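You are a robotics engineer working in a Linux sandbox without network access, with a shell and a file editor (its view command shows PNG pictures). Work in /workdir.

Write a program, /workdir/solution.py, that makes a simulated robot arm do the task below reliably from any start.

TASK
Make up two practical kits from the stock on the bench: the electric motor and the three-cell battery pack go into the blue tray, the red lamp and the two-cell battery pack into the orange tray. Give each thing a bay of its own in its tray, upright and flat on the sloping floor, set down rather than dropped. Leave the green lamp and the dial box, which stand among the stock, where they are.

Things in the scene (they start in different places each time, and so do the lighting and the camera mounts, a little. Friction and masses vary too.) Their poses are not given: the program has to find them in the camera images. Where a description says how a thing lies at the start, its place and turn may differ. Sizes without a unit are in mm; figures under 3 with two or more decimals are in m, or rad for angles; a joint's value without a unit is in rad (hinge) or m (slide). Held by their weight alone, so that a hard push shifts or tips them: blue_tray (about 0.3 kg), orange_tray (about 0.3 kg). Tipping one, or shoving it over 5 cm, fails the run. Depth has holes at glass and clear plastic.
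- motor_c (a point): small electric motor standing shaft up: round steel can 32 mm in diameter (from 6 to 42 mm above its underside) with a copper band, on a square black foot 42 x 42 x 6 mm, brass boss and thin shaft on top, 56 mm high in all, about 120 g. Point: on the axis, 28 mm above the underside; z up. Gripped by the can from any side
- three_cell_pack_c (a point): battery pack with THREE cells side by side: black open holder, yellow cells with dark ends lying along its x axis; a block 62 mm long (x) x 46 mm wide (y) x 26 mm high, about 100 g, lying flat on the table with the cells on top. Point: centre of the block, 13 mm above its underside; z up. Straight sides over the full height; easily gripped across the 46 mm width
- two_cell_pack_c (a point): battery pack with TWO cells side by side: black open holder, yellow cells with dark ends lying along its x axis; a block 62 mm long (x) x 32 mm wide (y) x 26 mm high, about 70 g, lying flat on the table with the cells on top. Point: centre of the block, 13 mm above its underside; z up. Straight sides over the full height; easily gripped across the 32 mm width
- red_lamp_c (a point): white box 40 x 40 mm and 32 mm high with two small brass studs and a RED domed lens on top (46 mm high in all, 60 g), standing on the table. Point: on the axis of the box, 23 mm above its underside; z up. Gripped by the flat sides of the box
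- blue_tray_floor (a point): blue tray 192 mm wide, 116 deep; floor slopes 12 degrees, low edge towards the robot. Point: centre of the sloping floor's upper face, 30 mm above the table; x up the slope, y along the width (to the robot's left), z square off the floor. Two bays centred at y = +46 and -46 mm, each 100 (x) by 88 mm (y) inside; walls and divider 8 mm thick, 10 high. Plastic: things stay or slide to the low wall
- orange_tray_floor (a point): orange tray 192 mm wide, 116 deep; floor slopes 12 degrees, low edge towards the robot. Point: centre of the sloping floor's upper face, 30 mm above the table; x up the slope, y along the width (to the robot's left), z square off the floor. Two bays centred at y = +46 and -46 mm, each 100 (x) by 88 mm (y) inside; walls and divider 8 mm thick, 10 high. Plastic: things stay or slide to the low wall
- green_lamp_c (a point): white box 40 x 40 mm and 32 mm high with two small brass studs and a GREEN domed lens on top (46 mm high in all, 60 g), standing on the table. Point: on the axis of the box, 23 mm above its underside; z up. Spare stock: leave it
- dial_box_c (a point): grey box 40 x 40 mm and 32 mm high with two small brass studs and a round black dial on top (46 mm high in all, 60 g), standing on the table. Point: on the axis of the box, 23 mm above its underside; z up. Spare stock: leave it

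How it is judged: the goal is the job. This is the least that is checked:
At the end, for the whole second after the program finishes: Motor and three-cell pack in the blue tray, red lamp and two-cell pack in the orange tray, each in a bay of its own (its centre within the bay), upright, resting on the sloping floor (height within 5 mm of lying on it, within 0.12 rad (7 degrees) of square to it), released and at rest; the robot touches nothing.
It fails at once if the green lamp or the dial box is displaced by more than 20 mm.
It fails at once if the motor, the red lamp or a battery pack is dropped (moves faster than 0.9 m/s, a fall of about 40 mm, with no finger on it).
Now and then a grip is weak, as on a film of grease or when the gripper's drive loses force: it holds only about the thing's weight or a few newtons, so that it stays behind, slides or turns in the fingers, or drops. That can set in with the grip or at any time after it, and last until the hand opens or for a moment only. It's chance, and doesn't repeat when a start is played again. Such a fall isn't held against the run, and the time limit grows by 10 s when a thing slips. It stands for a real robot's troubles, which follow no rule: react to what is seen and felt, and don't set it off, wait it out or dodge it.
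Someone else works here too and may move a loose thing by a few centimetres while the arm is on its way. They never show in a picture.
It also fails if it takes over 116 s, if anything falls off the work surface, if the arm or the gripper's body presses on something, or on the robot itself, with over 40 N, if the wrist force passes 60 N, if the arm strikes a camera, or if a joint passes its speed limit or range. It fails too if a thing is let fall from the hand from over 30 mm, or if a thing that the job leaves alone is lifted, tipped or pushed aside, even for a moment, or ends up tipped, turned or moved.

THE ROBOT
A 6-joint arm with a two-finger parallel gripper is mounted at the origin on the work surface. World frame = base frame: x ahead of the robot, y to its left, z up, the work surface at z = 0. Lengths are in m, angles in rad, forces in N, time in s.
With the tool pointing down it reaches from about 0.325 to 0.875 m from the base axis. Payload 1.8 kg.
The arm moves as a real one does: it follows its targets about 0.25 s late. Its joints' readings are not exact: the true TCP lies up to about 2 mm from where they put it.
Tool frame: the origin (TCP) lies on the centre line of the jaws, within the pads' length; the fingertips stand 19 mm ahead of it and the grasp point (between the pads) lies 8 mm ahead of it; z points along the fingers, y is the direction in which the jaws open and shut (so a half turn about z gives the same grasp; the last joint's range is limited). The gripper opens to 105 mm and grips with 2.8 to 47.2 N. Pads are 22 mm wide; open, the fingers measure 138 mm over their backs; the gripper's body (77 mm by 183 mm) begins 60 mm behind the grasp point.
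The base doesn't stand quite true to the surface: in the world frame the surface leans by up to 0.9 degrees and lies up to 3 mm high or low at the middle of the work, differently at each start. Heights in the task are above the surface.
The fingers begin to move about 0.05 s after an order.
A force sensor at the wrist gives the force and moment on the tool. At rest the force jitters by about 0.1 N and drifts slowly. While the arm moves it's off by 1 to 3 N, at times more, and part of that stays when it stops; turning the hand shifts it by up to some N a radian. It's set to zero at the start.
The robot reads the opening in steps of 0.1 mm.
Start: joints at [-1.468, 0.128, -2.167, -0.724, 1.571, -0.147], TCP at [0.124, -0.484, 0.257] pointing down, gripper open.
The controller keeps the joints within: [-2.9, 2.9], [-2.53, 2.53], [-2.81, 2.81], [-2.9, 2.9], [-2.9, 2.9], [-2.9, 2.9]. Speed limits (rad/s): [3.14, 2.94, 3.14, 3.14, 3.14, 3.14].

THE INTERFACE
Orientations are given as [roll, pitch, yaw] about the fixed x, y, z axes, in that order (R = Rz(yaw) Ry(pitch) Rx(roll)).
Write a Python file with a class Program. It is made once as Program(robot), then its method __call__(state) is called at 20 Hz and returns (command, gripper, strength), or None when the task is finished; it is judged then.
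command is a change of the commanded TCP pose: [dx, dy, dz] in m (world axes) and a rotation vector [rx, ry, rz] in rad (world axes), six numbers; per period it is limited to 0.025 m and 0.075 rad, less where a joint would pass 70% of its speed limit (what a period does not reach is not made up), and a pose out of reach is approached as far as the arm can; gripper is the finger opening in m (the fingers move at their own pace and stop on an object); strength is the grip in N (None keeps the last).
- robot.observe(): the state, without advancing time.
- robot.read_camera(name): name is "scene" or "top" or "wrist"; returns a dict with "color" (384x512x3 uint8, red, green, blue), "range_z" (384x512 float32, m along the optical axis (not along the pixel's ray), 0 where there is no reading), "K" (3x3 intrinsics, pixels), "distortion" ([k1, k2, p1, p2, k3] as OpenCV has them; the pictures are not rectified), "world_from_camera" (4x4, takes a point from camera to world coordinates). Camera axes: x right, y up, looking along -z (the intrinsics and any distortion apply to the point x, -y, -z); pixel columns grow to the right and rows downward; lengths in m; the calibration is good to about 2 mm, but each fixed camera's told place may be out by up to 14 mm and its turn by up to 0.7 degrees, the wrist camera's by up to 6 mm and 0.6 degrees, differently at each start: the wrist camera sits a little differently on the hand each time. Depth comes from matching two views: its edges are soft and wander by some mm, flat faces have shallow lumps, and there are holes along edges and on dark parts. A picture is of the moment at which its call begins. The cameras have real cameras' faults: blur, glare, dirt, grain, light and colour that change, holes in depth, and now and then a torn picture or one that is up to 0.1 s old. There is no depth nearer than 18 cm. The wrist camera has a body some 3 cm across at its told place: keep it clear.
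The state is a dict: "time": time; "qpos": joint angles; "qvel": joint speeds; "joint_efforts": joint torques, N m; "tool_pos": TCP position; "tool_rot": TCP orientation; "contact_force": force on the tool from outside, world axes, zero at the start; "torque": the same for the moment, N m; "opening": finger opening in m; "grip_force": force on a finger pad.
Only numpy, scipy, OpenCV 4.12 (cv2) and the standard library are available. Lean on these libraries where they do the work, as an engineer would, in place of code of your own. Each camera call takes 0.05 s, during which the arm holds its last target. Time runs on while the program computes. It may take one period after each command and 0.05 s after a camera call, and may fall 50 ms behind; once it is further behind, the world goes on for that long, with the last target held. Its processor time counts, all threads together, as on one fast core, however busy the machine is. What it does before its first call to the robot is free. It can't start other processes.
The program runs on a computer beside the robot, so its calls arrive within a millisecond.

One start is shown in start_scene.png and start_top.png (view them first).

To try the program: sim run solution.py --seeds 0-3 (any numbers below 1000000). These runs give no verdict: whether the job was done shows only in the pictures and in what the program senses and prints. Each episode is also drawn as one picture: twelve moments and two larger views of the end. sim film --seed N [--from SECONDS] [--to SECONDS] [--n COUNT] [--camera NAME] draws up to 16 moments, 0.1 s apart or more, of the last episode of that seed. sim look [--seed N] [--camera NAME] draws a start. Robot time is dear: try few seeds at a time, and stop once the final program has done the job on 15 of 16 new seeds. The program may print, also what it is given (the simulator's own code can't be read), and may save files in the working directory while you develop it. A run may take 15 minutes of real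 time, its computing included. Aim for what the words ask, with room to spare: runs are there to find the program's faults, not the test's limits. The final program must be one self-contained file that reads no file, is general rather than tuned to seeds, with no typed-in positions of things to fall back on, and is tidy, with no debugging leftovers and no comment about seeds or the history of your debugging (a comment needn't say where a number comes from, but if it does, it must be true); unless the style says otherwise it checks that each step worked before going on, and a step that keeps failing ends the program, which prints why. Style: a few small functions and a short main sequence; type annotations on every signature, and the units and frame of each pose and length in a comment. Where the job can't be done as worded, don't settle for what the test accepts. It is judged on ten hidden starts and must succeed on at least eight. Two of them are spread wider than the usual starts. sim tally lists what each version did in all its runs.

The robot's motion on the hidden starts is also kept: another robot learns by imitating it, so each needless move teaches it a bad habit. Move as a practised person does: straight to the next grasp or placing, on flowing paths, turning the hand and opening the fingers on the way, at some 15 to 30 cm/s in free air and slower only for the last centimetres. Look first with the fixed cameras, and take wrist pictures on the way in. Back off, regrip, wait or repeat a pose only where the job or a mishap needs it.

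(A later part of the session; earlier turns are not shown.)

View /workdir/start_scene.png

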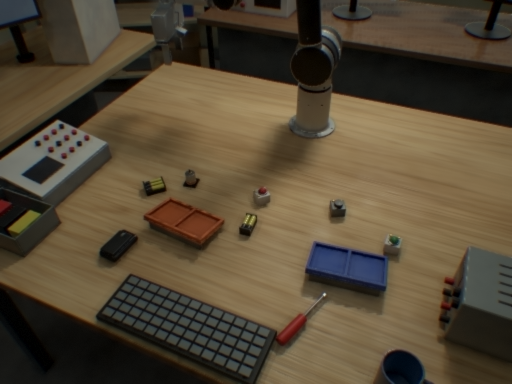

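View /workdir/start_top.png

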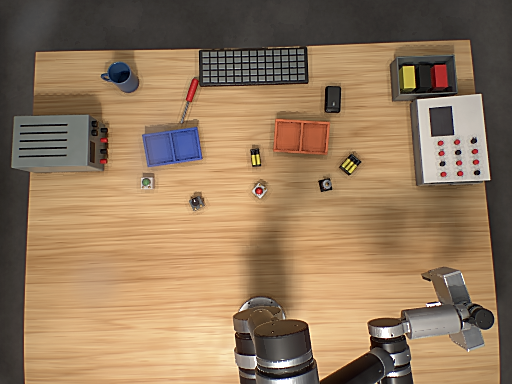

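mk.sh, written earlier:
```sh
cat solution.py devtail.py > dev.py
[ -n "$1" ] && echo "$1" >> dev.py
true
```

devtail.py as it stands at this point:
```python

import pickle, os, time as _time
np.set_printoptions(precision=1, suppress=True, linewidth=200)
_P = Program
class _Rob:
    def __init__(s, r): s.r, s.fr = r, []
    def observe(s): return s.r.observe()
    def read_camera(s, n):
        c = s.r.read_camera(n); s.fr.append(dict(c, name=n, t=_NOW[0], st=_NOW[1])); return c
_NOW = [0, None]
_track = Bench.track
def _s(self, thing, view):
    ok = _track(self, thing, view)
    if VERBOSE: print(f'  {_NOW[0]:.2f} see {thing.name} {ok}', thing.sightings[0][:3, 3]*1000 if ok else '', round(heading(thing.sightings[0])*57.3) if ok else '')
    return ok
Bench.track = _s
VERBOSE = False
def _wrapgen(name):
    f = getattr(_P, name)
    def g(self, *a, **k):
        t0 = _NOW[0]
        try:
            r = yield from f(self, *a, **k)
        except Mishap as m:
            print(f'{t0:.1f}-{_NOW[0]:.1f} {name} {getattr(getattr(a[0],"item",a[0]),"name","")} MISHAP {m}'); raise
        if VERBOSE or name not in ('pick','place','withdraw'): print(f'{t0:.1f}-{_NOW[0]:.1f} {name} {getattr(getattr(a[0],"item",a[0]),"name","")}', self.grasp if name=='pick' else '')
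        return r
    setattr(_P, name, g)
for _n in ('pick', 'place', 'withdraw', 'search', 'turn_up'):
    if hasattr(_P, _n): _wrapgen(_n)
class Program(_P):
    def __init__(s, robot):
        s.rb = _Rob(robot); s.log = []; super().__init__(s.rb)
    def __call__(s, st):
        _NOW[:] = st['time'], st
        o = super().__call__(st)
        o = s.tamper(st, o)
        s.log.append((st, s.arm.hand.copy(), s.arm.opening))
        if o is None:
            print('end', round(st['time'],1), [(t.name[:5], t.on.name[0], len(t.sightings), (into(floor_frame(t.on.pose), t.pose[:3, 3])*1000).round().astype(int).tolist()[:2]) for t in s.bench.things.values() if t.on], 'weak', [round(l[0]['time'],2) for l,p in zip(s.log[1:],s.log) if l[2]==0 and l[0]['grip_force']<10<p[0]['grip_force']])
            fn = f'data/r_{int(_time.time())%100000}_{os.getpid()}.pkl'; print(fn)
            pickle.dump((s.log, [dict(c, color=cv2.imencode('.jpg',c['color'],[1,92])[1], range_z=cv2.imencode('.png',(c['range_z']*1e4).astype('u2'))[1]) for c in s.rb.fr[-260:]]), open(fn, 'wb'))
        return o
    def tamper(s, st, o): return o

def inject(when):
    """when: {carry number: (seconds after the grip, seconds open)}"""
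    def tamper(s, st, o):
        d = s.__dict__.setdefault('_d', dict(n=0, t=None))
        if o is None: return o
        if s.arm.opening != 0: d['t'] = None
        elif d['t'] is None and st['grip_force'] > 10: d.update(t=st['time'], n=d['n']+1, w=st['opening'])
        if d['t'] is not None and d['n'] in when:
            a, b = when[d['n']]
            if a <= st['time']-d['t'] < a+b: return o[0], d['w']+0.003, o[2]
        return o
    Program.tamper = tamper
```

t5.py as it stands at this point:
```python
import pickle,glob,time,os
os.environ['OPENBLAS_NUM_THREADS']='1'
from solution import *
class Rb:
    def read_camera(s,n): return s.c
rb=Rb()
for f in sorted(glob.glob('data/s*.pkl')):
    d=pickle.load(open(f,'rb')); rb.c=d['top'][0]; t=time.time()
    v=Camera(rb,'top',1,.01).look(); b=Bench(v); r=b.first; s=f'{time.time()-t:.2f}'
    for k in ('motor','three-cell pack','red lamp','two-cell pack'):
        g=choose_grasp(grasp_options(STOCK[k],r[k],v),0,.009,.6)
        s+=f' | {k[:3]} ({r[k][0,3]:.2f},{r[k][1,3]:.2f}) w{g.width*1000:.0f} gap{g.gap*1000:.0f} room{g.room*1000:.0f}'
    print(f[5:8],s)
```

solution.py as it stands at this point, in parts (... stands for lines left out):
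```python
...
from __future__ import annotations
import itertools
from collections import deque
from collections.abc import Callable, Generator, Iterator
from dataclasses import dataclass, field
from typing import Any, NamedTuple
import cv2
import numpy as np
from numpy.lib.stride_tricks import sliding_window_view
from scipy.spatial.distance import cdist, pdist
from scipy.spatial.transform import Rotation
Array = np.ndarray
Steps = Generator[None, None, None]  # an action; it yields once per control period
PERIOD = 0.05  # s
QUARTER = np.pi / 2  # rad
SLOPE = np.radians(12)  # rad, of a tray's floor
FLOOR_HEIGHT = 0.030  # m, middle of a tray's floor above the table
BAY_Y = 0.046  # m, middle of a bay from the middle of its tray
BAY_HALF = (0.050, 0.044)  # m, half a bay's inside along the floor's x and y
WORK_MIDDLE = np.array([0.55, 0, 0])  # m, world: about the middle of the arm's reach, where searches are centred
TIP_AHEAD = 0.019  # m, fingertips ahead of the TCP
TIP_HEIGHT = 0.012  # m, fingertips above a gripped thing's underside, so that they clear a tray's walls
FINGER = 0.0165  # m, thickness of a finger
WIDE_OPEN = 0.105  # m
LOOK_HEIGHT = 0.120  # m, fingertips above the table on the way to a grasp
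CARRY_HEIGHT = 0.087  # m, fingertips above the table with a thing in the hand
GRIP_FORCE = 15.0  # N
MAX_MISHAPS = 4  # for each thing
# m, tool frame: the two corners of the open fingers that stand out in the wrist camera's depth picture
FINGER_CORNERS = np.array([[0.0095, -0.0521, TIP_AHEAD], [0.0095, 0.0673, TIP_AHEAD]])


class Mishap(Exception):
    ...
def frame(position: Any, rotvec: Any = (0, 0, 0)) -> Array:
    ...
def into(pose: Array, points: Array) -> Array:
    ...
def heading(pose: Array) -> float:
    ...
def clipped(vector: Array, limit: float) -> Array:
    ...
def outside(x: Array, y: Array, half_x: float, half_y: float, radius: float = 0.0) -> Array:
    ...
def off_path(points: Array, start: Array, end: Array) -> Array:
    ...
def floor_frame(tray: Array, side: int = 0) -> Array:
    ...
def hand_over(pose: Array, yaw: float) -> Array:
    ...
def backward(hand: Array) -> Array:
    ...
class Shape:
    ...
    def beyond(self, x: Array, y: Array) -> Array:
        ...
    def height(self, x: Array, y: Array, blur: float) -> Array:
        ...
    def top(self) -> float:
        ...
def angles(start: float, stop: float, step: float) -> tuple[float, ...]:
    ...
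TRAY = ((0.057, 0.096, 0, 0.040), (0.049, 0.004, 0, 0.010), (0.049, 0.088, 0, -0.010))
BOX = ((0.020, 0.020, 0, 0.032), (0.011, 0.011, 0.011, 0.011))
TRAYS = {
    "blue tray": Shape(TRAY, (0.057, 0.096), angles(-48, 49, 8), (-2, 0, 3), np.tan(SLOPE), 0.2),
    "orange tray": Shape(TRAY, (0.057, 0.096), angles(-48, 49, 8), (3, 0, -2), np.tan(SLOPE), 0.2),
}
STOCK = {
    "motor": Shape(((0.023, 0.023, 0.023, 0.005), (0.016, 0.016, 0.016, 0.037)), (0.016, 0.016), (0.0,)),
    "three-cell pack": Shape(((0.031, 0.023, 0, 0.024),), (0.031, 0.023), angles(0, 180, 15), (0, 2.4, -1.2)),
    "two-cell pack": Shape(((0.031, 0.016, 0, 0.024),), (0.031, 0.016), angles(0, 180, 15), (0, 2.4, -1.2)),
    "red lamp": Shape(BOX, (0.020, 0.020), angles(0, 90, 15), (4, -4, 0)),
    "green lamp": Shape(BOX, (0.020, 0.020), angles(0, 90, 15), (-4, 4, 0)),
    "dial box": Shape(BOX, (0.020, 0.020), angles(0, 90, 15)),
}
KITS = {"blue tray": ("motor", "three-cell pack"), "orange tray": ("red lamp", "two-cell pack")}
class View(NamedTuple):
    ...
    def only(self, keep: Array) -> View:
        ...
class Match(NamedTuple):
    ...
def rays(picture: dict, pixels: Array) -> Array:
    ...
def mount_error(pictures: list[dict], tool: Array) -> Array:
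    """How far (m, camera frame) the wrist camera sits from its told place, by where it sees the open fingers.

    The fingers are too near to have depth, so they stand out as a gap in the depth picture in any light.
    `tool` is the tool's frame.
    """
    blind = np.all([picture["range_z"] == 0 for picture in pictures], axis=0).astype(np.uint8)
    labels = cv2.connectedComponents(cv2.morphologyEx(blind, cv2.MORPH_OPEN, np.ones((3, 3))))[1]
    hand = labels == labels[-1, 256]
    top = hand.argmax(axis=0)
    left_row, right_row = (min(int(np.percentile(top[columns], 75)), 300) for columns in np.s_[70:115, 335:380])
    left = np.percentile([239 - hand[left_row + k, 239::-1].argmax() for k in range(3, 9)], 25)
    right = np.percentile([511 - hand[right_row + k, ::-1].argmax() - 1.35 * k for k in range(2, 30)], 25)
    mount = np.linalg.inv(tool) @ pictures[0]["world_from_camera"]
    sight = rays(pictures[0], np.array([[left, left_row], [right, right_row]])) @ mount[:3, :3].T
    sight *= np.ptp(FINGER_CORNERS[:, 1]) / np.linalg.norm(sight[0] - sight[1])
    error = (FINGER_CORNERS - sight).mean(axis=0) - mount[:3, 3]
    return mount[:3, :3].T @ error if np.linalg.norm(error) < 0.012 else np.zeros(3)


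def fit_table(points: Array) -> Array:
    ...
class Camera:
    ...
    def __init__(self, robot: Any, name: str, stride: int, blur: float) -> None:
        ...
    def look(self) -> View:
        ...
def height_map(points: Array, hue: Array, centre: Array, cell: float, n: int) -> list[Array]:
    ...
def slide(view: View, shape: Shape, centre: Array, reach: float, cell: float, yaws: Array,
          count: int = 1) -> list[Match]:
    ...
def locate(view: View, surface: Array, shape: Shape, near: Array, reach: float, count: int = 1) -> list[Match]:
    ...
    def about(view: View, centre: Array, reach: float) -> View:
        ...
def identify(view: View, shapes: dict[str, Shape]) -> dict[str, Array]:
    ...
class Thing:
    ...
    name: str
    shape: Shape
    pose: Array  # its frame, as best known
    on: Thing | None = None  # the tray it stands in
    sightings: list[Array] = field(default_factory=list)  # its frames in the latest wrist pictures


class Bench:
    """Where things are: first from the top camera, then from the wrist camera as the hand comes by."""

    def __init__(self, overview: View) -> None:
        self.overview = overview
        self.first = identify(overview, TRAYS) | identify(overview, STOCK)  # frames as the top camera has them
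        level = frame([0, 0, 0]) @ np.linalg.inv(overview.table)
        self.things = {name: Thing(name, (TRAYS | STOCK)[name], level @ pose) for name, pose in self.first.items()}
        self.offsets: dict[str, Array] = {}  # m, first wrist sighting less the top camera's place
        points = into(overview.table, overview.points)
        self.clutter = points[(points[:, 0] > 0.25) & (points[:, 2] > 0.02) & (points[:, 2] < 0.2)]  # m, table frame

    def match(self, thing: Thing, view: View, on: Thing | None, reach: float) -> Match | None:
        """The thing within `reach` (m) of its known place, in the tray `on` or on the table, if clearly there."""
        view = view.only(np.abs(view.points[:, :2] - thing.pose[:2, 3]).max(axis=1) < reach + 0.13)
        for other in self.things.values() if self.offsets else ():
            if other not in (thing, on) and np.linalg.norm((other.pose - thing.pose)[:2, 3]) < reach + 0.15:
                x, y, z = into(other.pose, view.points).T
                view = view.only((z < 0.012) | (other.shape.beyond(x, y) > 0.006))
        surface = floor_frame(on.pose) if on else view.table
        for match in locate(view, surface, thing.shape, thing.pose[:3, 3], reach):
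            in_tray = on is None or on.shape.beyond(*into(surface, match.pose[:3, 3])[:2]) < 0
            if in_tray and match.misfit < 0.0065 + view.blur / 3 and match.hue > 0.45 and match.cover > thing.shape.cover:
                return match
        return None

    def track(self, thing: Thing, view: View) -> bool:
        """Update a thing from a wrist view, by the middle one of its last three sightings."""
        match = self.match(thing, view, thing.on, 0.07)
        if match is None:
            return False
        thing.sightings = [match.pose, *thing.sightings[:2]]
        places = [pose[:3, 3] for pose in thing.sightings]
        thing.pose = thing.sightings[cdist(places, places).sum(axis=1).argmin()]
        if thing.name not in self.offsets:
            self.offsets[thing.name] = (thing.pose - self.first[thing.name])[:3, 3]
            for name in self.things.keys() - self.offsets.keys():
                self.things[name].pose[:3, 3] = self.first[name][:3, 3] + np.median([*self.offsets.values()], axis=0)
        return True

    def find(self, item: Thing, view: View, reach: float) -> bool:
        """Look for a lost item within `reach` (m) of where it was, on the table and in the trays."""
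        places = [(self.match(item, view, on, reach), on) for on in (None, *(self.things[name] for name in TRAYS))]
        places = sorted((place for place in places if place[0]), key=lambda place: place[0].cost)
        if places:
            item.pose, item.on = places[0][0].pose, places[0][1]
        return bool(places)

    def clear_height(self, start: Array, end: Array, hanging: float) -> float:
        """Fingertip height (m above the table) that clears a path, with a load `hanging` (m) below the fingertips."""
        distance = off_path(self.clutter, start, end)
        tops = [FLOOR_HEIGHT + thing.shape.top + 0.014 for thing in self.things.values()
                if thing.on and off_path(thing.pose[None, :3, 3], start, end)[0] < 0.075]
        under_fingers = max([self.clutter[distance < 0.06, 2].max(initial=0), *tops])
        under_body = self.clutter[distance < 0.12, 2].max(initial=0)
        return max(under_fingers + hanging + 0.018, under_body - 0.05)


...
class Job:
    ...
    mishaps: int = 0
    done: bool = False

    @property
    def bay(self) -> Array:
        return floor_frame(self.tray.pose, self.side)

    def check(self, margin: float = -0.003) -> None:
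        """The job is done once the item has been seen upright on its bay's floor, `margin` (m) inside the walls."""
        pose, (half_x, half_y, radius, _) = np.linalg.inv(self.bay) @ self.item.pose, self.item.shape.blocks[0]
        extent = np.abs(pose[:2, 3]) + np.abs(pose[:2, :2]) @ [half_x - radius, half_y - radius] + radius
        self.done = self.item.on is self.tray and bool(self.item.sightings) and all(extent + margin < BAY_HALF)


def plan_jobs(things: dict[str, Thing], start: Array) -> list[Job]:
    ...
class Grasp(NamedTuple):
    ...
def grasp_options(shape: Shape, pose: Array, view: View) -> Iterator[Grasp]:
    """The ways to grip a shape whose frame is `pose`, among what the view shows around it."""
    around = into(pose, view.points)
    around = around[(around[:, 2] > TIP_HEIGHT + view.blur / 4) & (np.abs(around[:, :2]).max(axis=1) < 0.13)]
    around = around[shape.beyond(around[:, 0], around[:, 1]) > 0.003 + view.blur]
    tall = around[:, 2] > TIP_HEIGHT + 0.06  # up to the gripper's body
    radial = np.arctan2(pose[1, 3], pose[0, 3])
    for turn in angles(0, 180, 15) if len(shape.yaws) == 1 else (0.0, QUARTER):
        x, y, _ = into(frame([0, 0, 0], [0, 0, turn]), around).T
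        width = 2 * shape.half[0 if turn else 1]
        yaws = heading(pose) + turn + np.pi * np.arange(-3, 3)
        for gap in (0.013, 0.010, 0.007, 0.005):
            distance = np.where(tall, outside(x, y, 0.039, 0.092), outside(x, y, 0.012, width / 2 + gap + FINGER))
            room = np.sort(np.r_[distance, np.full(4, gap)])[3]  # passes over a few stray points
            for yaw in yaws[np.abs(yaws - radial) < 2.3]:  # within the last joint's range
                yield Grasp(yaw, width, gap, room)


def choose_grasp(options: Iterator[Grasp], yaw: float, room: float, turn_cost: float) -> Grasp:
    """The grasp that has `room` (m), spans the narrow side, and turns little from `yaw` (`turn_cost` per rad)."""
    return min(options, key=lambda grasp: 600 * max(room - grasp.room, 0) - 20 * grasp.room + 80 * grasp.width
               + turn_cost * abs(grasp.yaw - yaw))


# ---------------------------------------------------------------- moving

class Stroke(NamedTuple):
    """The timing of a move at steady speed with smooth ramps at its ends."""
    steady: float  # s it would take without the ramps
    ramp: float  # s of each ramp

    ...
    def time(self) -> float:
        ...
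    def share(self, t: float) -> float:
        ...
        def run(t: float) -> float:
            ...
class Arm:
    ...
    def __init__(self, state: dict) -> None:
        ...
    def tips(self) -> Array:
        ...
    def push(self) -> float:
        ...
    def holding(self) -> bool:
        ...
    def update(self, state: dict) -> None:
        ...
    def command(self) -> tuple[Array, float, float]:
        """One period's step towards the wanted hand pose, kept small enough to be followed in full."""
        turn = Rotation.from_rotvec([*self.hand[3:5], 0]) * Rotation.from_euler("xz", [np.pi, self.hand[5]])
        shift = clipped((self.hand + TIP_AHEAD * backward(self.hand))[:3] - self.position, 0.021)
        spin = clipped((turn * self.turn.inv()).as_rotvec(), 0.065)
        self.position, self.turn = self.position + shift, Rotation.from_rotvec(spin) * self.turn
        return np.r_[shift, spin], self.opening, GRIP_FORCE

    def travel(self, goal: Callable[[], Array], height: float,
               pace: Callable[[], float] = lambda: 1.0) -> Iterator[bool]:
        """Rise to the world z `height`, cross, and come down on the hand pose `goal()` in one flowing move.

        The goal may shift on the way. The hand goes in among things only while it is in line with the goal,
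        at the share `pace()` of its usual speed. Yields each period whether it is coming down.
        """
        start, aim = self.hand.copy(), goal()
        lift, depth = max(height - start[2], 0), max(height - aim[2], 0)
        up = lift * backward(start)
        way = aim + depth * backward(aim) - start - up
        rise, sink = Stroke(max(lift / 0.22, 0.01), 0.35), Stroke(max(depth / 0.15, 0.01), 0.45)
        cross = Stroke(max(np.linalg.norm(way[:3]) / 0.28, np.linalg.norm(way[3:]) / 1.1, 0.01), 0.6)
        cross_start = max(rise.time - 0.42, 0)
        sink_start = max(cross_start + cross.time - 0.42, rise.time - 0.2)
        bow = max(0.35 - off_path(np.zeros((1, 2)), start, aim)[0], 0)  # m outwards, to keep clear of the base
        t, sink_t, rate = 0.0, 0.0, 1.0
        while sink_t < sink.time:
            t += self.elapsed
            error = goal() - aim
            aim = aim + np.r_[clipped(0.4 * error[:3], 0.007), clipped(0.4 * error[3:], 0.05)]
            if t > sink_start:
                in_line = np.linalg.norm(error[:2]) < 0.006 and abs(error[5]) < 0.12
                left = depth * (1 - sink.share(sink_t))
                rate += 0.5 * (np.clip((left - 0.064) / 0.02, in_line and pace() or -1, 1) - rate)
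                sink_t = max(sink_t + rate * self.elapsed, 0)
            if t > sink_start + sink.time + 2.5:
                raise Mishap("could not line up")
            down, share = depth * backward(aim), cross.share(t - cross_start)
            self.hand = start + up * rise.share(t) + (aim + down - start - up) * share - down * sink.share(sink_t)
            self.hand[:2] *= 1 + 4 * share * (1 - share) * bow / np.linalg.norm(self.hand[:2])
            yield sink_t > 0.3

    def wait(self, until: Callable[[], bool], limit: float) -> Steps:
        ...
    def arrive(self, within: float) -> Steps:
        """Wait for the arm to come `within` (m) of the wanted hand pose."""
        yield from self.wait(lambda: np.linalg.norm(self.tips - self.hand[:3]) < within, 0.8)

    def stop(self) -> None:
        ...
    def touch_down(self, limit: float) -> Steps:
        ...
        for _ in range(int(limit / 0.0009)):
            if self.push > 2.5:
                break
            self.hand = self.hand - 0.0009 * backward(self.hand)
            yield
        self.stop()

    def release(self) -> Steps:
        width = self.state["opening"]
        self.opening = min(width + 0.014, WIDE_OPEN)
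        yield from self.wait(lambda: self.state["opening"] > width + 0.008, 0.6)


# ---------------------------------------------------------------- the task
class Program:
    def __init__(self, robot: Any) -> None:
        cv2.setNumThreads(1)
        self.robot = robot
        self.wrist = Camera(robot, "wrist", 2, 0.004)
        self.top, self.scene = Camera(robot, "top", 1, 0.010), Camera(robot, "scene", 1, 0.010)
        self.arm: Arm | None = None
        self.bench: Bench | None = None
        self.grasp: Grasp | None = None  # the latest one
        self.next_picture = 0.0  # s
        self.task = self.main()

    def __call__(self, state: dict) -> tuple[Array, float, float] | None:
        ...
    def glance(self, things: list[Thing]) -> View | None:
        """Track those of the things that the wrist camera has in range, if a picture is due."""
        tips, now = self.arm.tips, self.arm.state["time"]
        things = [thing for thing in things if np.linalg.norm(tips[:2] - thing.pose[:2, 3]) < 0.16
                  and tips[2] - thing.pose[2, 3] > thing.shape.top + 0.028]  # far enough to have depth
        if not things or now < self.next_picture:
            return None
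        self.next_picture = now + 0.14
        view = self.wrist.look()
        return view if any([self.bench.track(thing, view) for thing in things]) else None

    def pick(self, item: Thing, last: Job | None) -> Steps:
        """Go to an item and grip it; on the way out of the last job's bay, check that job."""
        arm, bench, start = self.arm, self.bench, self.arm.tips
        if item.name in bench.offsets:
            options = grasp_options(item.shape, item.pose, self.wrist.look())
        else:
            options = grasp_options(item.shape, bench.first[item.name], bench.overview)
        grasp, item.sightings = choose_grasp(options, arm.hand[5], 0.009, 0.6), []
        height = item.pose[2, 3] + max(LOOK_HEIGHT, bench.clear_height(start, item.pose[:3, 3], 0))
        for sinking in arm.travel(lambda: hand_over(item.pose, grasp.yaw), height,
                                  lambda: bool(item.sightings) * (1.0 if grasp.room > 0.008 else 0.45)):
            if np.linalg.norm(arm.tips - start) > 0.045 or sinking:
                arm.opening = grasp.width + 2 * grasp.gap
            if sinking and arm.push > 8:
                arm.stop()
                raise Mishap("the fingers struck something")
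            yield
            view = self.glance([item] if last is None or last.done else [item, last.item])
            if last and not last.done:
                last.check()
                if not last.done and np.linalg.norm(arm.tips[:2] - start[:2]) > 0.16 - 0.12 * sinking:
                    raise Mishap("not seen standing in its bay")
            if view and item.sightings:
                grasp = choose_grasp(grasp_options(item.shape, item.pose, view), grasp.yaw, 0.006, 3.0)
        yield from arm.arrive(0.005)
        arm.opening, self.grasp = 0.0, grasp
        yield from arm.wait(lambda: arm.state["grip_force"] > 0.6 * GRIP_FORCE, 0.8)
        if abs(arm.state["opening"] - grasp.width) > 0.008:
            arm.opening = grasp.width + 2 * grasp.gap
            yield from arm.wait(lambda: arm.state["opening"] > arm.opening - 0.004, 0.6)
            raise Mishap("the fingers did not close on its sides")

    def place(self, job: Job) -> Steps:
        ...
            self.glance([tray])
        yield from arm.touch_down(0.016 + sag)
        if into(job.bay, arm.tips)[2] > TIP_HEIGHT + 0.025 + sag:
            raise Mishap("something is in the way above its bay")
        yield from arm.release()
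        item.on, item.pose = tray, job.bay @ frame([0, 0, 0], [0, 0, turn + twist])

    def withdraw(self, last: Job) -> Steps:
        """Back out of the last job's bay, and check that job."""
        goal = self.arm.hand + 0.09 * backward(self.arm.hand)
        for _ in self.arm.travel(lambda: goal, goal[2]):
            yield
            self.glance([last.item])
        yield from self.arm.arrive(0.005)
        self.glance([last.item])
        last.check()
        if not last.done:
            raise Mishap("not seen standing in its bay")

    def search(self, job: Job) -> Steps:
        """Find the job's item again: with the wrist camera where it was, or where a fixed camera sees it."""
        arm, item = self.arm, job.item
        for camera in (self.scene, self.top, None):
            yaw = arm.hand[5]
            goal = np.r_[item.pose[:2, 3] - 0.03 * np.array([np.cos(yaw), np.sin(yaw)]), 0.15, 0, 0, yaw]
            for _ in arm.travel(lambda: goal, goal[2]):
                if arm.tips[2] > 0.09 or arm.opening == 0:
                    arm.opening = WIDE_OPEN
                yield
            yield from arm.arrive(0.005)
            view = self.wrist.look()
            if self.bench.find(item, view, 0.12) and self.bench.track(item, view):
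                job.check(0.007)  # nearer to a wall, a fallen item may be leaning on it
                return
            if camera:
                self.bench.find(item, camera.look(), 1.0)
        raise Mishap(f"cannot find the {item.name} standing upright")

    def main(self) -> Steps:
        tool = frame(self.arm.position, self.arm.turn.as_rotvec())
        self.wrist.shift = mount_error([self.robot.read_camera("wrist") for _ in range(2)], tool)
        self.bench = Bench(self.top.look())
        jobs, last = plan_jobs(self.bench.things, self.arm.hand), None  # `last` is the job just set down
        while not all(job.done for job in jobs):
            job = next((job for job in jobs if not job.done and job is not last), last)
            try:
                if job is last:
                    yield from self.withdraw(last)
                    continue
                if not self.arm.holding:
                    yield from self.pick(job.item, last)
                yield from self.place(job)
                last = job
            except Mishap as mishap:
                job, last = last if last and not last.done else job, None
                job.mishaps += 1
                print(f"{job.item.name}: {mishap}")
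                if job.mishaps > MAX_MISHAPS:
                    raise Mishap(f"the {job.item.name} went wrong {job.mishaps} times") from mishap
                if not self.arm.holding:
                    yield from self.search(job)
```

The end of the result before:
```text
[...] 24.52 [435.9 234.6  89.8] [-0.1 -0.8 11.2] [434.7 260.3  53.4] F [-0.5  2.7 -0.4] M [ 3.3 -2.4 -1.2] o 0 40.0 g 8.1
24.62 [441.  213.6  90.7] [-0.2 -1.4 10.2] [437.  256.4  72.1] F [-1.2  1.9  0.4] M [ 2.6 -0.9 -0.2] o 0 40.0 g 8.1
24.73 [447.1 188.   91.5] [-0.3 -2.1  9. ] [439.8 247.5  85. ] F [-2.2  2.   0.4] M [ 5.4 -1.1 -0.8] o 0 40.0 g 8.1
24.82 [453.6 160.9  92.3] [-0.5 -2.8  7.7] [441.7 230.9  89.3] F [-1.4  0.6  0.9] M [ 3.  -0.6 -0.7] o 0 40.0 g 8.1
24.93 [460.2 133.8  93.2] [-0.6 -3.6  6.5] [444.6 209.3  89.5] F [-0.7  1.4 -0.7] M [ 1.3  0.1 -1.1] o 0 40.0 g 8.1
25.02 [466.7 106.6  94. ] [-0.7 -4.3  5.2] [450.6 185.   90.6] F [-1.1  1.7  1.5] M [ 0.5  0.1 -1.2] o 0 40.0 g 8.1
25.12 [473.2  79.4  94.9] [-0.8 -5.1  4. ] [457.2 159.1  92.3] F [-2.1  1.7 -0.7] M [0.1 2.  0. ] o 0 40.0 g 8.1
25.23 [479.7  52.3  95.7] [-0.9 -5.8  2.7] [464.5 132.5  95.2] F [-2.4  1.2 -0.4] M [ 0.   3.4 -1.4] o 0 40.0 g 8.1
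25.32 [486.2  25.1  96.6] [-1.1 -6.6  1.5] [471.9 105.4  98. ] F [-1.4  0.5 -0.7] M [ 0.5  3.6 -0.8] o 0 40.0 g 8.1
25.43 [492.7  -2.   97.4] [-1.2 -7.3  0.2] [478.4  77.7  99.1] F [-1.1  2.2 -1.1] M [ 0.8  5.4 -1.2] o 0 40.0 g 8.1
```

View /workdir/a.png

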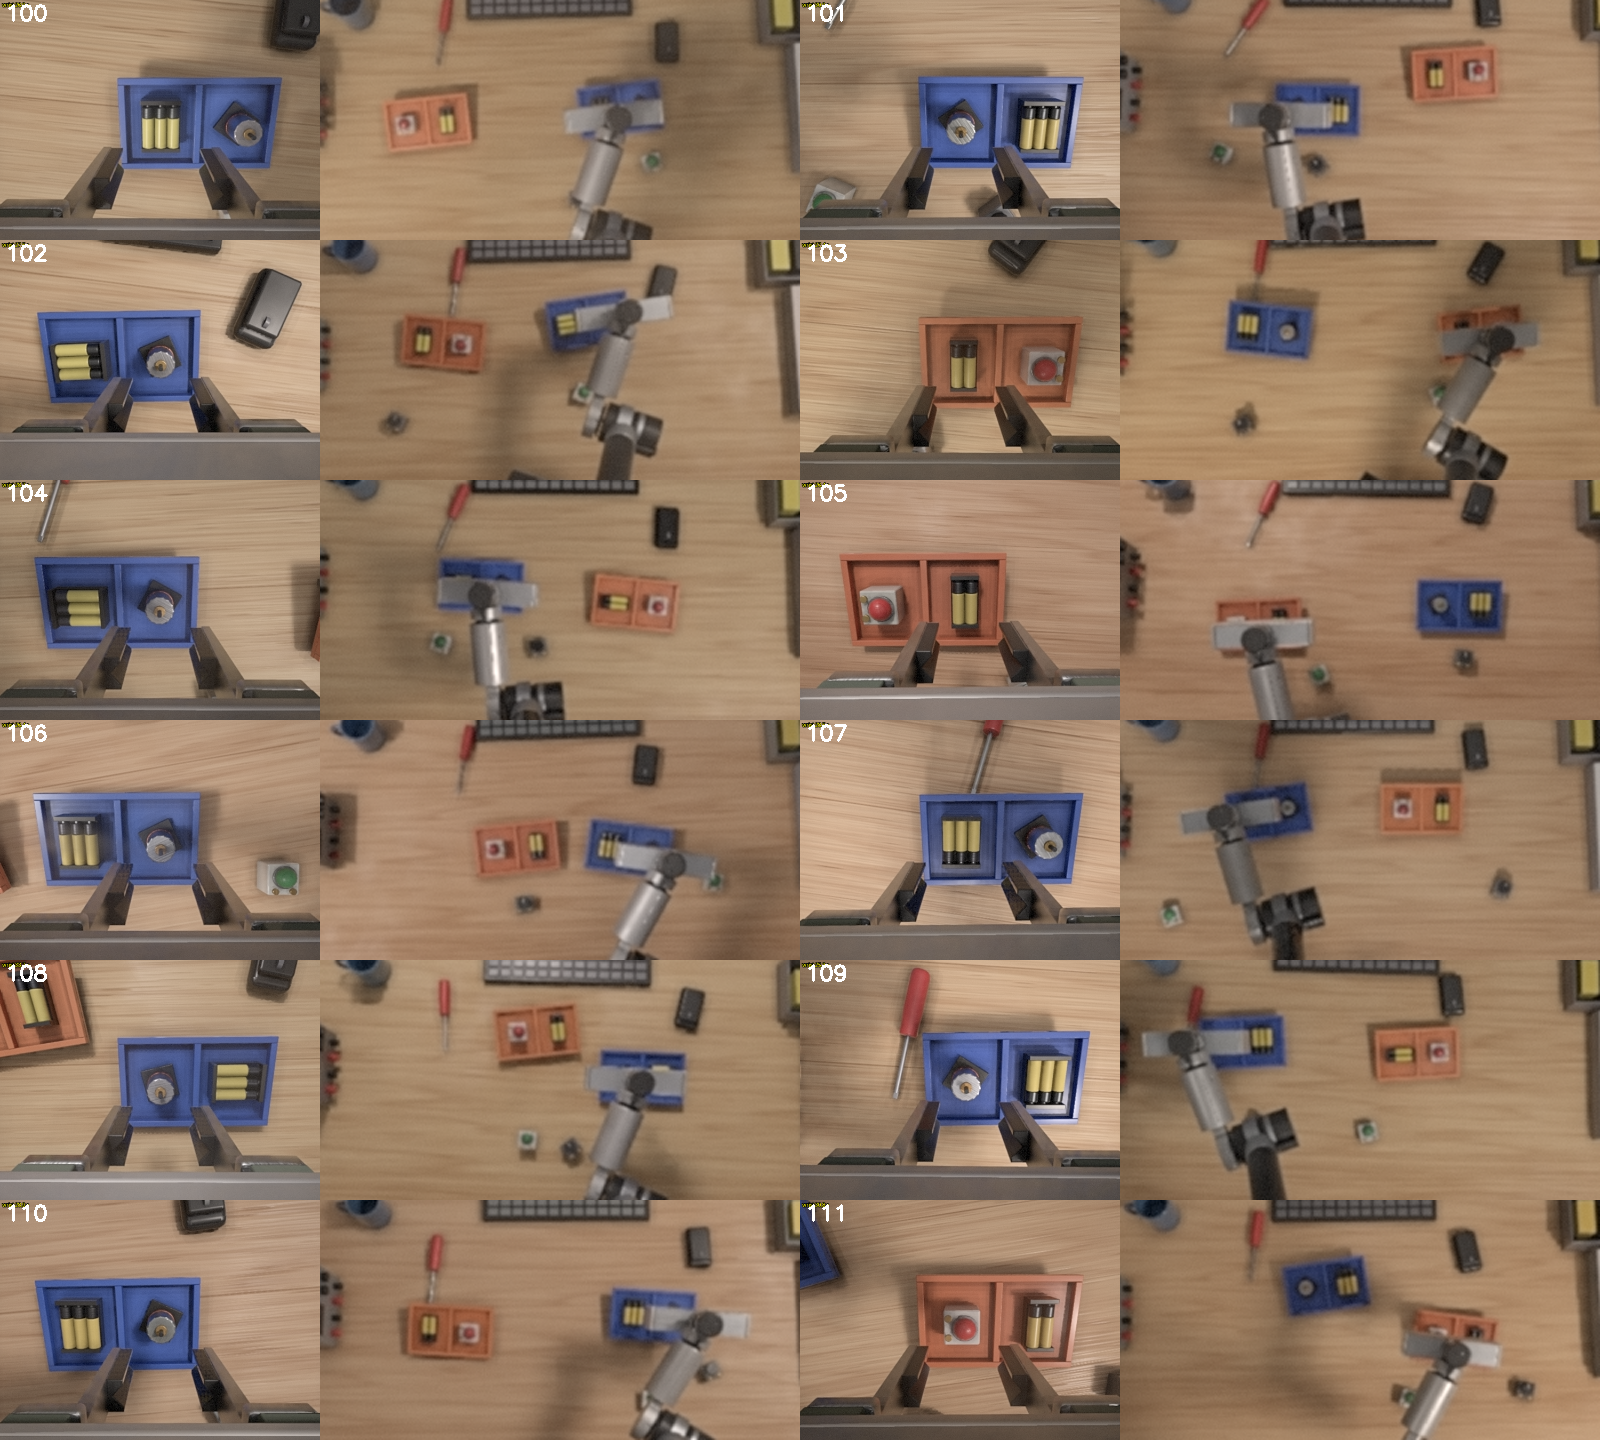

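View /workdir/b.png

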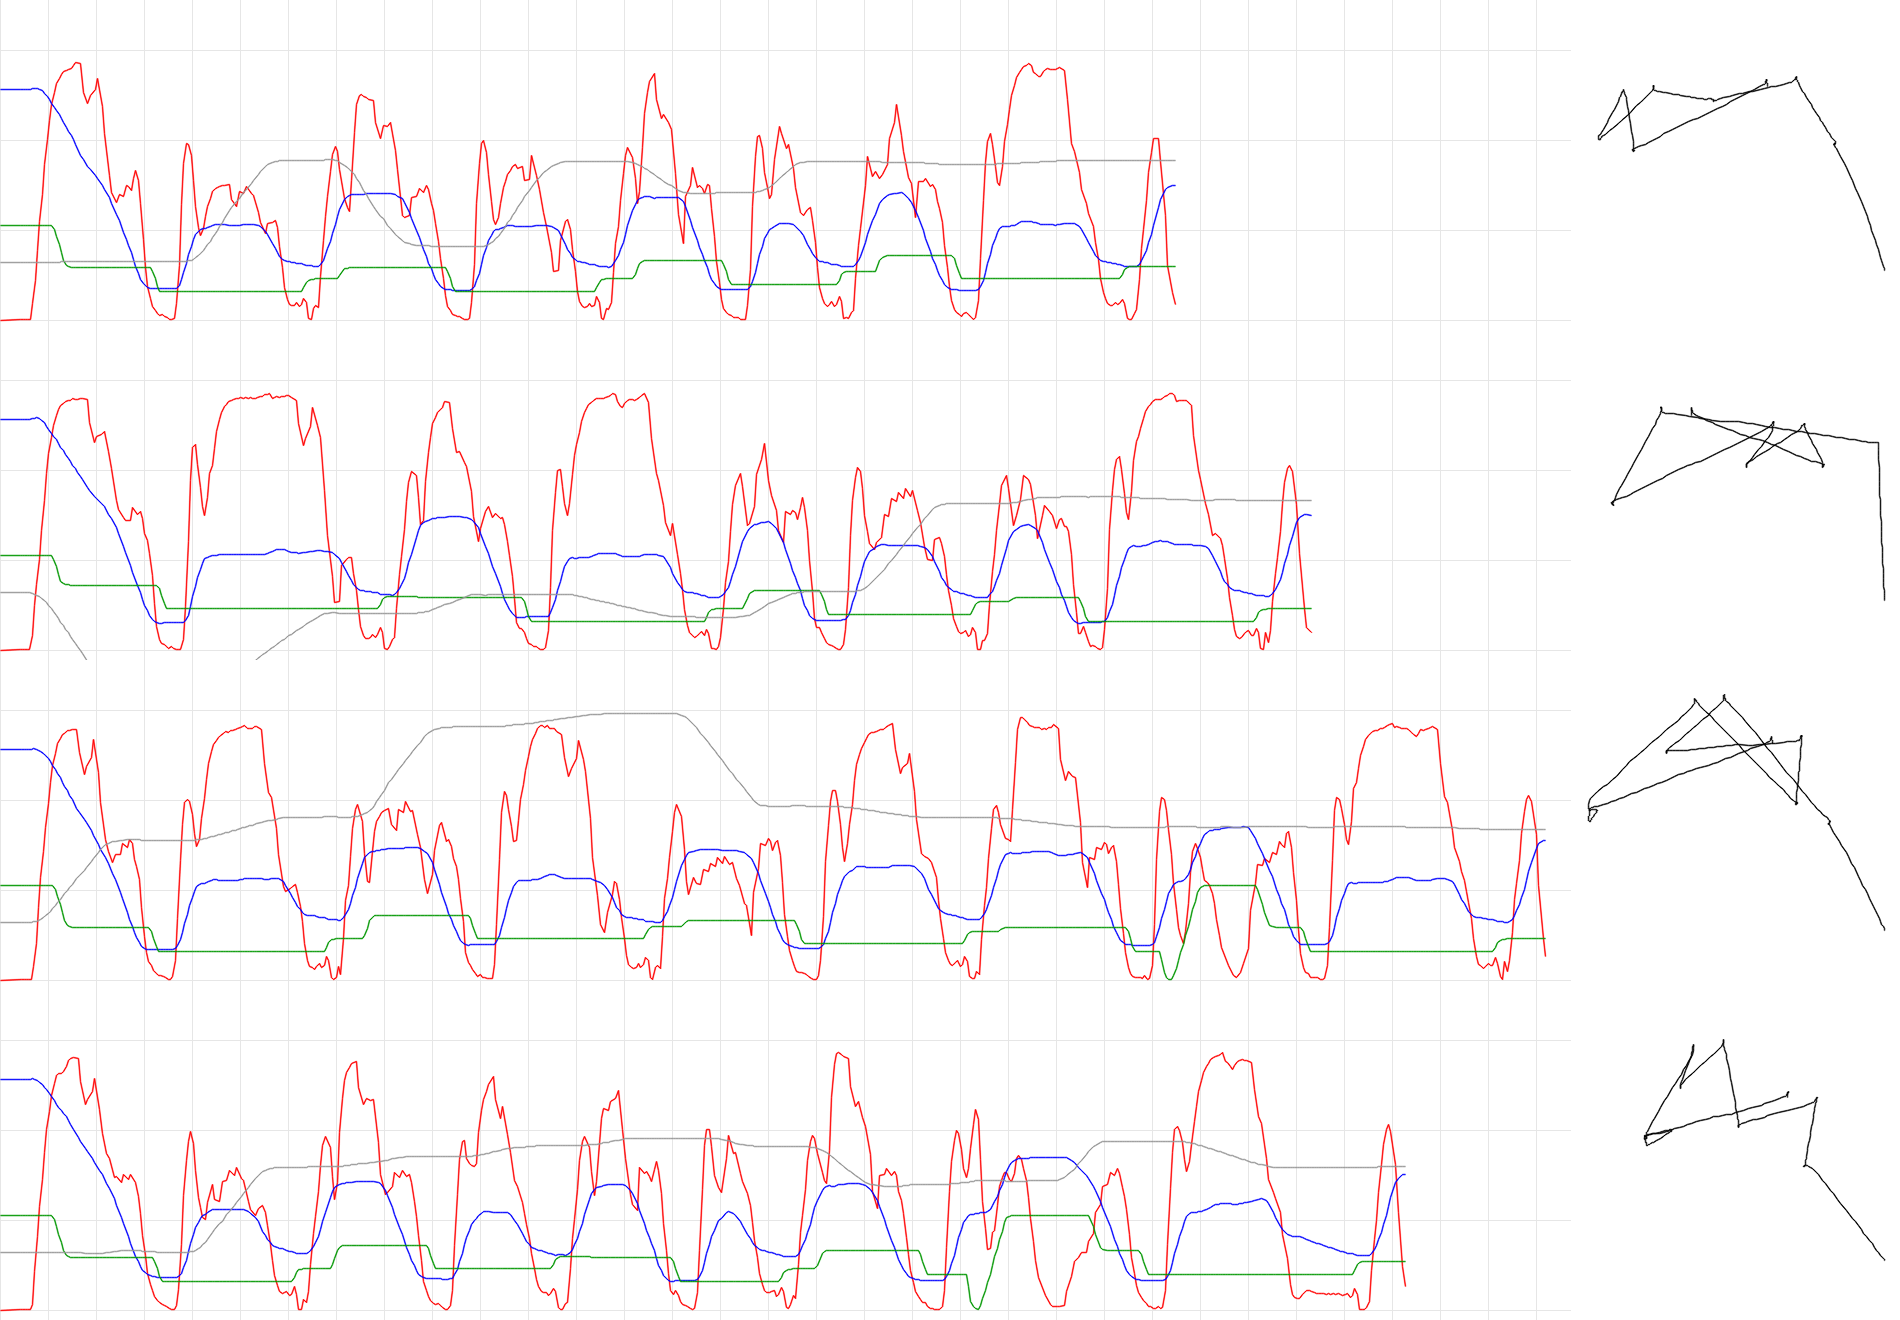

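```bash
cd /workdir; python3 - <<'E'
s=open('solution.py').read()
def rep(a,b):
    global s
    assert s.count(a)==1,(s.count(a),a)
    s=s.replace(a,b)
a=s.index("class Bench:"); b=s.index("    def find(self")
s=s[:a]+'''class Bench:
    """Where things are: first from the top camera, then from the wrist camera as the hand comes by."""

    def __init__(self, overview: View) -> None:
        self.overview = overview
        self.first = identify(overview, TRAYS) | identify(overview, STOCK)  # frames as the top camera has them
        self.things = {name: Thing(name, (TRAYS | STOCK)[name], np.linalg.inv(overview.table) @ pose)
                       for name, pose in self.first.items()}
        self.offsets: dict[str, Array] = {}  # m, world: a thing's first wrist sighting less the top camera's
        points = into(overview.table, overview.points)
        self.clutter = points[(points[:, 0] > 0.25) & (points[:, 2] > 0.02) & (points[:, 2] < 0.2)]  # m, table frame

    def match(self, thing: Thing, view: View, on: Thing | None, reach: float) -> Match | None:
        """The thing within `reach` (m) of its known place, in the tray `on` or on the table, if clearly there."""
        view = view.only(np.abs(view.points[:, :2] - thing.pose[:2, 3]).max(axis=1) < reach + 0.13)
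        for other in self.things.values():  # other things are blanked out where their places can be trusted
            apart = np.linalg.norm((other.pose - thing.pose)[:2, 3])
            trusted = other.name in self.offsets or (self.offsets and reach < WHOLE_BENCH and apart > 0.02)
            if trusted and other not in (thing, on) and apart < reach + 0.15:
                x, y, z = into(other.pose, view.points).T
                view = view.only((z < 0.012) | (other.shape.beyond(x, y) > 0.006))
        surface = floor_frame(on.pose) if on else view.table
        for match in locate(view, surface, thing.shape, thing.pose[:3, 3], reach):
            clear = match.misfit < 0.0065 + view.blur / 3 and match.hue > 0.45 and match.cover > thing.shape.cover
            if clear and (on is None or on.shape.beyond(*into(surface, match.pose[:3, 3])[:2]) < 0):
                return match
        return None

    def track(self, thing: Thing, view: View) -> bool:
        """Update a thing from a wrist view, by the middle one of its last three sightings."""
        match = self.match(thing, view, thing.on, 0.07)
        if match is None:
            return False
        thing.sightings = [match.pose, *thing.sightings[:2]]
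        places = [pose[:3, 3] for pose in thing.sightings]
        thing.pose = thing.sightings[cdist(places, places).sum(axis=1).argmin()]
        self.register(thing)
        return True

    def register(self, thing: Thing) -> None:
        """Correct the things that only the top camera has seen by that camera's error at the others."""
        self.offsets.setdefault(thing.name, (thing.pose - self.first[thing.name])[:3, 3])
        errors = [offset for offset in self.offsets.values() if np.linalg.norm(offset) < 0.06] or [np.zeros(3)]
        for name in self.things.keys() - self.offsets.keys():
            self.things[name].pose[:3, 3] = self.first[name][:3, 3] + np.median(errors, axis=0)

'''+s[b:]
rep("TIP_AHEAD = 0.019","WHOLE_BENCH = 1.0  # m, a search radius that takes in all of the work\nTIP_AHEAD = 0.019")
rep("camera.look(), 1.0)","camera.look(), WHOLE_BENCH)")
rep("FINGER = 0.0165  # m, thickness of a finger\n","FINGER = 0.0165  # m, thickness of a finger\nFINGER_LENGTH = 0.071  # m, from the fingertips to the gripper's body\n")
rep('''    tall = around[:, 2] > TIP_HEIGHT + 0.06  # up to the gripper's body
''','')
rep('''        x, y, _ = into(frame([0, 0, 0], [0, 0, turn]), around).T
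''','''        x, y, z = into(frame([0, 0, TIP_HEIGHT], [0, 0, turn]), around).T
        from_body = np.maximum(outside(x, y, 0.039, 0.092), FINGER_LENGTH - z)
''')
rep("np.where(tall, outside(x, y, 0.039, 0.092), outside(x, y, 0.012, width / 2 + gap + FINGER))","np.minimum(from_body, outside(x, y, 0.012, width / 2 + gap + FINGER))")
rep("under_body - 0.05)","under_body - FINGER_LENGTH + 0.02)")
a=s.index("def choose_grasp("); b=s.index("# ---------------------------------------------------------------- moving")
s=s[:a]+'''def choose_grasp(options: Iterator[Grasp], room: float, turning: Callable[[float], float]) -> Grasp:
    """The grasp that has `room` (m), spans the narrow side, and whose yaw (rad) costs little `turning`."""
    return min(options, key=lambda grasp: 600 * max(room - grasp.room, 0) - 20 * grasp.room + 80 * grasp.width
               + turning(grasp.yaw))


'''+s[b:]
rep('''    def check(self, margin''','''    def placing_yaw(self, yaw: float) -> float:
        """The hand yaw (rad) nearest to `yaw` that is square to the tray and has the wrist camera over it."""
        return min(heading(self.tray.pose) + np.array([0, -self.side * QUARTER]), key=lambda y: abs(y - yaw))

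    def check(self, margin''')
rep('''        return floor_frame(self.tray.pose, self.side)
''','''        """Frame at the middle of the bay's floor."""
        return floor_frame(self.tray.pose, self.side)
''')
rep('''        spin = clipped((turn * self.turn.inv()).as_rotvec(), 0.065)
''','''        swing = np.linalg.norm(shift[:2]) / np.linalg.norm(self.position[:2])  # rad, which the last joint must undo
        spin = clipped((turn * self.turn.inv()).as_rotvec(), min(0.07, 0.105 - swing))
''')
rep("np.linalg.norm(way[3:]) / 1.1","np.linalg.norm(way[3:]) / 1.0")
rep('''                in_line = np.linalg.norm(error[:2]) < 0.006 and abs(error[5]) < 0.12
                left = depth * (1 - sink.share(sink_t))
                rate += 0.5 * (np.clip((left - 0.064) / 0.02, in_line and pace() or -1, 1) - rate)
''','''                ready = pace() > 0 and np.linalg.norm(error[:2]) < 0.006 and abs(error[5]) < 0.12
                headroom = depth * (1 - sink.share(sink_t)) - 0.064  # m above the height at which to wait
                rate += 0.5 * (np.clip(headroom / 0.02, pace() if ready else -1, 1) - rate)
''')
rep("at the share `pace()` of its usual speed. Yields","at the share `pace()` of its usual speed; at a pace of 0 it waits above them.\n        Yields")
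rep('''    def release(self) -> Steps:
''','''    def grip(self) -> Steps:
        """Close the fingers on whatever is between them."""
        self.opening = 0.0
        yield from self.wait(lambda: self.state["grip_force"] > 0.6 * GRIP_FORCE, 0.8)

    def release(self) -> Steps:
        """Open the fingers just enough to let go."""
''')
a=s.index("    def pick(self"); b=s.index("    def withdraw(")
s=s[:a]+'''    def plan_grasp(self, job: Job) -> Grasp:
        """A first choice of grasp: from the top camera's view, or from where the hand is on a second try."""
        item, bench, yaw_now = job.item, self.bench, self.arm.hand[5]
        if job.mishaps:
            options = grasp_options(item.shape, item.pose, self.wrist.look())
        else:
            options = grasp_options(item.shape, bench.first[item.name], bench.overview)
        return choose_grasp(options, 0.009, lambda yaw: 0.4 * (abs(yaw - yaw_now) + abs(yaw - job.placing_yaw(yaw))))

    def pick(self, job: Job, last: Job | None) -> Steps:
        """Go to the job's item and grip it; on the way out of the last job's bay, check that job."""
        arm, item, start = self.arm, job.item, self.arm.tips
        grasp, item.sightings = self.plan_grasp(job), []
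        height = item.pose[2, 3] + max(LOOK_HEIGHT, self.bench.clear_height(start, item.pose[:3, 3], 0))
        for sinking in arm.travel(lambda: hand_over(item.pose, grasp.yaw), height,
                                  lambda: bool(item.sightings) * (1.0 if grasp.room > 0.008 else 0.45)):
            if np.linalg.norm(arm.tips - start) > 0.045 or sinking:
                arm.opening = grasp.width + 2 * grasp.gap
            if sinking and arm.push > 8:
                arm.stop()
                raise Mishap("the fingers struck something")
            yield
            view = self.glance([item] if last is None or last.done else [item, last.item])
            if view and item.sightings:
                options = grasp_options(item.shape, item.pose, view)
                grasp = choose_grasp(options, 0.006, lambda yaw: 3 * abs(yaw - grasp.yaw))
            if last and not last.check() and np.linalg.norm(arm.tips[:2] - start[:2]) > (0.06 if sinking else 0.16):
                raise Mishap("not seen standing in its bay")
        yield from arm.arrive(0.005)
        yield from arm.grip()
        self.width = grasp.width
        if abs(arm.state["opening"] - grasp.width) > 0.008:
            yield from arm.release()
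            raise Mishap("the fingers did not close on its sides")

    def place(self, job: Job) -> Steps:
        """Carry the item in the hand to its bay, set it down and let go."""
        arm, item, tray, width = self.arm, job.item, job.tray, self.arm.state["opening"]
        twist = heading(item.pose) - arm.hand[5]  # rad, the item's heading less the hand's yaw
        sag = 0.035 if abs(width - self.width) > 0.008 else 0.0  # m it may have slid down in the fingers
        yaw = job.placing_yaw(arm.hand[5])
        height = tray.pose[2, 3] + max(CARRY_HEIGHT, self.bench.clear_height(arm.hand, job.bay[:3, 3], TIP_HEIGHT))
        item.on, item.sightings, tray.sightings = None, [], []
        for sinking in arm.travel(lambda: hand_over(job.bay @ frame([0, 0, 0.004 + sag]), job.placing_yaw(yaw)),
                                  height + sag, lambda: float(bool(tray.sightings) or job.mishaps > 1)):
            item.pose = frame(arm.tips * [1, 1, 0], [0, 0, arm.hand[5] + twist])  # where it would land
            if arm.state["opening"] < width - 0.008:
                if sinking:
                    arm.stop()
                yield from arm.wait(lambda: not arm.holding, 0.5)
                raise Mishap("it slipped in the fingers" if arm.holding else "it slipped out of the fingers")
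            if arm.state["grip_force"] < 0.6 * GRIP_FORCE:
                sag = max(sag, 0.015)
            if sinking and arm.push > 6:
                break
            yield
            self.glance([tray])
        yield from arm.touch_down(0.016 + sag)
        if into(job.bay, arm.tips)[2] > TIP_HEIGHT + 0.025 + sag:
            raise Mishap("something is in the way above its bay")
        yield from arm.release()
        item.on, item.pose = tray, job.bay @ frame([0, 0, 0], [0, 0, arm.hand[5] + twist - heading(tray.pose)])

'''+s[b:]
rep("        self.grasp: Grasp | None = None  # the latest one\n","        self.width = 0.0  # m, of the item in the hand where it was gripped\n")
rep("def check(self, margin: float = -0.003) -> None:","def check(self, margin: float = -0.003) -> bool:")
rep('''        self.done = self.item.on is self.tray and bool(self.item.sightings) and all(extent + margin < BAY_HALF)
''','''        self.done |= self.item.on is self.tray and bool(self.item.sightings) and all(extent + margin < BAY_HALF)
        return self.done
''')
rep('''        last.check()
        if not last.done:
''','''        if not last.check():
''')
rep("if arm.tips[2] > 0.09 or arm.opening == 0:","if arm.tips[2] > 0.1:")
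rep("            goal = np.r_[item.pose[:2, 3] - 0.03 * np.array([np.cos(yaw), np.sin(yaw)]), 0.15, 0, 0, yaw]\n","            goal = np.r_[item.pose[:2, 3] - 0.03 * np.array([np.cos(yaw), np.sin(yaw)]), 0.15, 0, 0, yaw]  # hand pose\n")
rep("            yaw = arm.hand[5]\n            goal","            radial = np.arctan2(item.pose[1, 3], item.pose[0, 3])\n            yaw = np.clip(arm.hand[5], radial - WRIST_RANGE, radial + WRIST_RANGE)\n            goal")
rep("np.abs(yaws - radial) < 2.3]:  # within the last joint's range","np.abs(yaws - radial) < WRIST_RANGE]:")
rep("GRIP_FORCE = 15.0","WRIST_RANGE = 2.3  # rad that the hand's yaw may differ from the bearing of its place from the base\nGRIP_FORCE = 15.0")
rep('''    def main(self) -> Steps:
        tool = frame(self.arm.position, self.arm.turn.as_rotvec())
        self.wrist.shift = mount_error([self.robot.read_camera("wrist") for _ in range(2)], tool)
        self.bench = Bench(self.top.look())
''','''    def survey(self) -> Bench:
        """Calibrate the wrist camera, and find the trays and the stock with a fixed camera."""
        tool = frame(self.arm.position, self.arm.turn.as_rotvec())
        self.wrist.shift = mount_error([self.robot.read_camera("wrist") for _ in range(2)], tool)
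        for camera in (self.top, self.top, self.scene):
            try:
                return Bench(camera.look())
            except Mishap as mishap:
                print(f"{camera.name} camera: {mishap}")
        raise Mishap("cannot find the trays and the stock")

    def main(self) -> Steps:
        """Pick and place each item in turn; after a mishap, find the item again and have another go."""
        self.bench = self.survey()
''')
rep("self.pick(job.item, last)","self.pick(job, last)")
rep('''                job, last = last if last and not last.done else job, None
''','''                job, last = (last if last and not last.done else job), None
''')
rep('''        yield from self.wait(lambda: np.linalg.norm(self.tips - self.hand[:3]) < within, 0.8)
''','''        def there() -> bool:
            return np.linalg.norm(self.tips - self.hand[:3]) < within

        yield from self.wait(there, 0.8)
        if not there() and np.linalg.norm((self.tips - self.hand[:3])[:2]) > within:  # a command was cut short
            self.position[:2] = self.state["tool_pos"][:2]
            yield from self.wait(there, 0.8)
''')
rep("if not there() and np.linalg","if np.linalg")
open('solution.py','w').write(s)
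d=open('devtail.py').read().replace("self.grasp if name=='pick' else ''","''"); open('devtail.py','w').write(d)
E
awk 'length>120{print FILENAME": "FNR}' solution.py; wc -l solution.py
sed -i 's/v),0,.009,.6)/v),.009,lambda y:.6*abs(y))/' t5.py; python3 t5.py > new2.txt; diff <(cut -c1-3,10- new.txt) <(cut -c1-3,10- new2.txt)
python3 - <<'E'
import pickle,glob,numpy as np
from scipy.spatial.transform import Rotation as R
e=[]
for f in sorted(glob.glob('/workdir/data/r_*')):
    log,_=pickle.load(open(f,'rb'))
    for (a,ha,oa),(b,hb,ob) in zip(log,log[1:]):
        if ob==0 and a['grip_force']<1<b['grip_force'] and b['opening']>.02:
            r=R.from_euler('xyz',b['tool_rot']); tip=b['tool_pos']+r.apply([0,0,.019]); e.append([*(tip-ha[:3])*1000,((b['tool_rot'][2]-ha[5]+np.pi)%(2*np.pi)-np.pi)*57.3])
print(np.abs(e).max(0).round(1),np.mean(e,0).round(1))
E
mv data/r_* old/; sh mk.sh "inject({1:(0.2,0.35),3:(1.9,0.3),5:(1.4,0.3),7:(1.1,0.3)})"; sim run dev.py --seeds 11,13,14,15
```

```text
750 solution.py
[1.7 2.2 2.6 0.2] [ 0.1 -0.6  2.2 -0. ]
seed 11: ran (37.24 s, 0.79 s of it while the program computed)
  peaks (forces smoothed over 0.04 s; joint_speed as a share of its limit): {'wrist_N': 15.23, 'joint_speed': 0.27}
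  printed:
    3.4-4.4 place red lamp MISHAP it slipped out of the fingers
    red lamp: it slipped out of the fingers
    4.4-5.6 search red lamp 
    30.3-31.4 withdraw motor MISHAP not seen standing in its bay
    motor: not seen standing in its bay
    31.4-35.7 search motor MISHAP cannot find the motor standing upright
    Stopped: cannot find the motor standing upright
    end 35.7 [('three', 'b', 1, [2, 47]), ('two-c', 'o', 1, [-17, 23]), ('red l', 'o', 1, [3, -51])] weak [3.61, 16.06, 28.11]
    data/r_19636_508.pkl
seed 13: ran (28.98 s, 0.98 s of it while the program computed)
  peaks (forces smoothed over 0.04 s; joint_speed as a share of its limit): {'wrist_N': 8.72, 'joint_speed': 0.41}; upsets: ['motor was moved 32 mm at 1.4 s']
  printed:
    3.5-4.4 place motor MISHAP it slipped out of the fingers
    motor: it slipped out of the fingers
    4.4-5.5 search motor 
    12.8-14.6 pick three-cell pack MISHAP not seen standing in its bay
    motor: not seen standing in its bay
    14.6-19.9 search motor 
    22.0-24.5 place motor MISHAP it slipped out of the fingers
    motor: it slipped out of the fingers
    24.5-27.5 search motor MISHAP cannot find the motor standing upright
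    Stopped: cannot find the motor standing upright
    end 27.5 [] weak [3.88, 24.02]
    data/r_19622_506.pkl
seed 14: ran (24.26 s, 0.81 s of it while the program computed)
  peaks (forces smoothed over 0.04 s; joint_speed as a share of its limit): {'wrist_N': 9.91, 'joint_speed': 0.27}
  printed:
    3.9-4.9 place three-cell pack MISHAP it slipped out of the fingers
    three-cell pack: it slipped out of the fingers
    4.9-6.0 search three-cell pack 
    18.4-19.7 pick motor MISHAP not seen standing in its bay
    red lamp: not seen standing in its bay
    19.7-22.8 search red lamp MISHAP cannot find the red lamp standing upright
    Stopped: cannot find the red lamp standing upright
    end 22.8 [('three', 'b', 1, [-1, -46]), ('red l', 'o', 0, [0, 46])] weak [4.17, 16.12]
    data/r_19616_507.pkl
seed 15: ran (22.85 s, 0.8 s of it while the program computed)
  peaks (forces smoothed over 0.04 s; joint_speed as a share of its limit): {'wrist_N': 6.93, 'joint_speed': 0.3}
  printed:
    4.0-5.0 place red lamp MISHAP it slipped out of the fingers
    red lamp: it slipped out of the fingers
    5.0-6.0 search red lamp 
    15.9-18.5 place three-cell pack MISHAP it slipped out of the fingers
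    three-cell pack: it slipped out of the fingers
    18.5-21.4 search three-cell pack MISHAP cannot find the three-cell pack standing upright
    Stopped: cannot find the three-cell pack standing upright
    end 21.4 [('red l', 'o', 1, [0, 48])] weak [4.32, 17.92]
    data/r_19616_509.pkl
seed 11 drawn, picture: /workdir/pics/film_55_11.png
seed 13 drawn, picture: /workdir/pics/film_55_13.png
seed 14 drawn, picture: /workdir/pics/film_55_14.png
seed 15 drawn, picture: /workdir/pics/film_55_15.png
4 run
```

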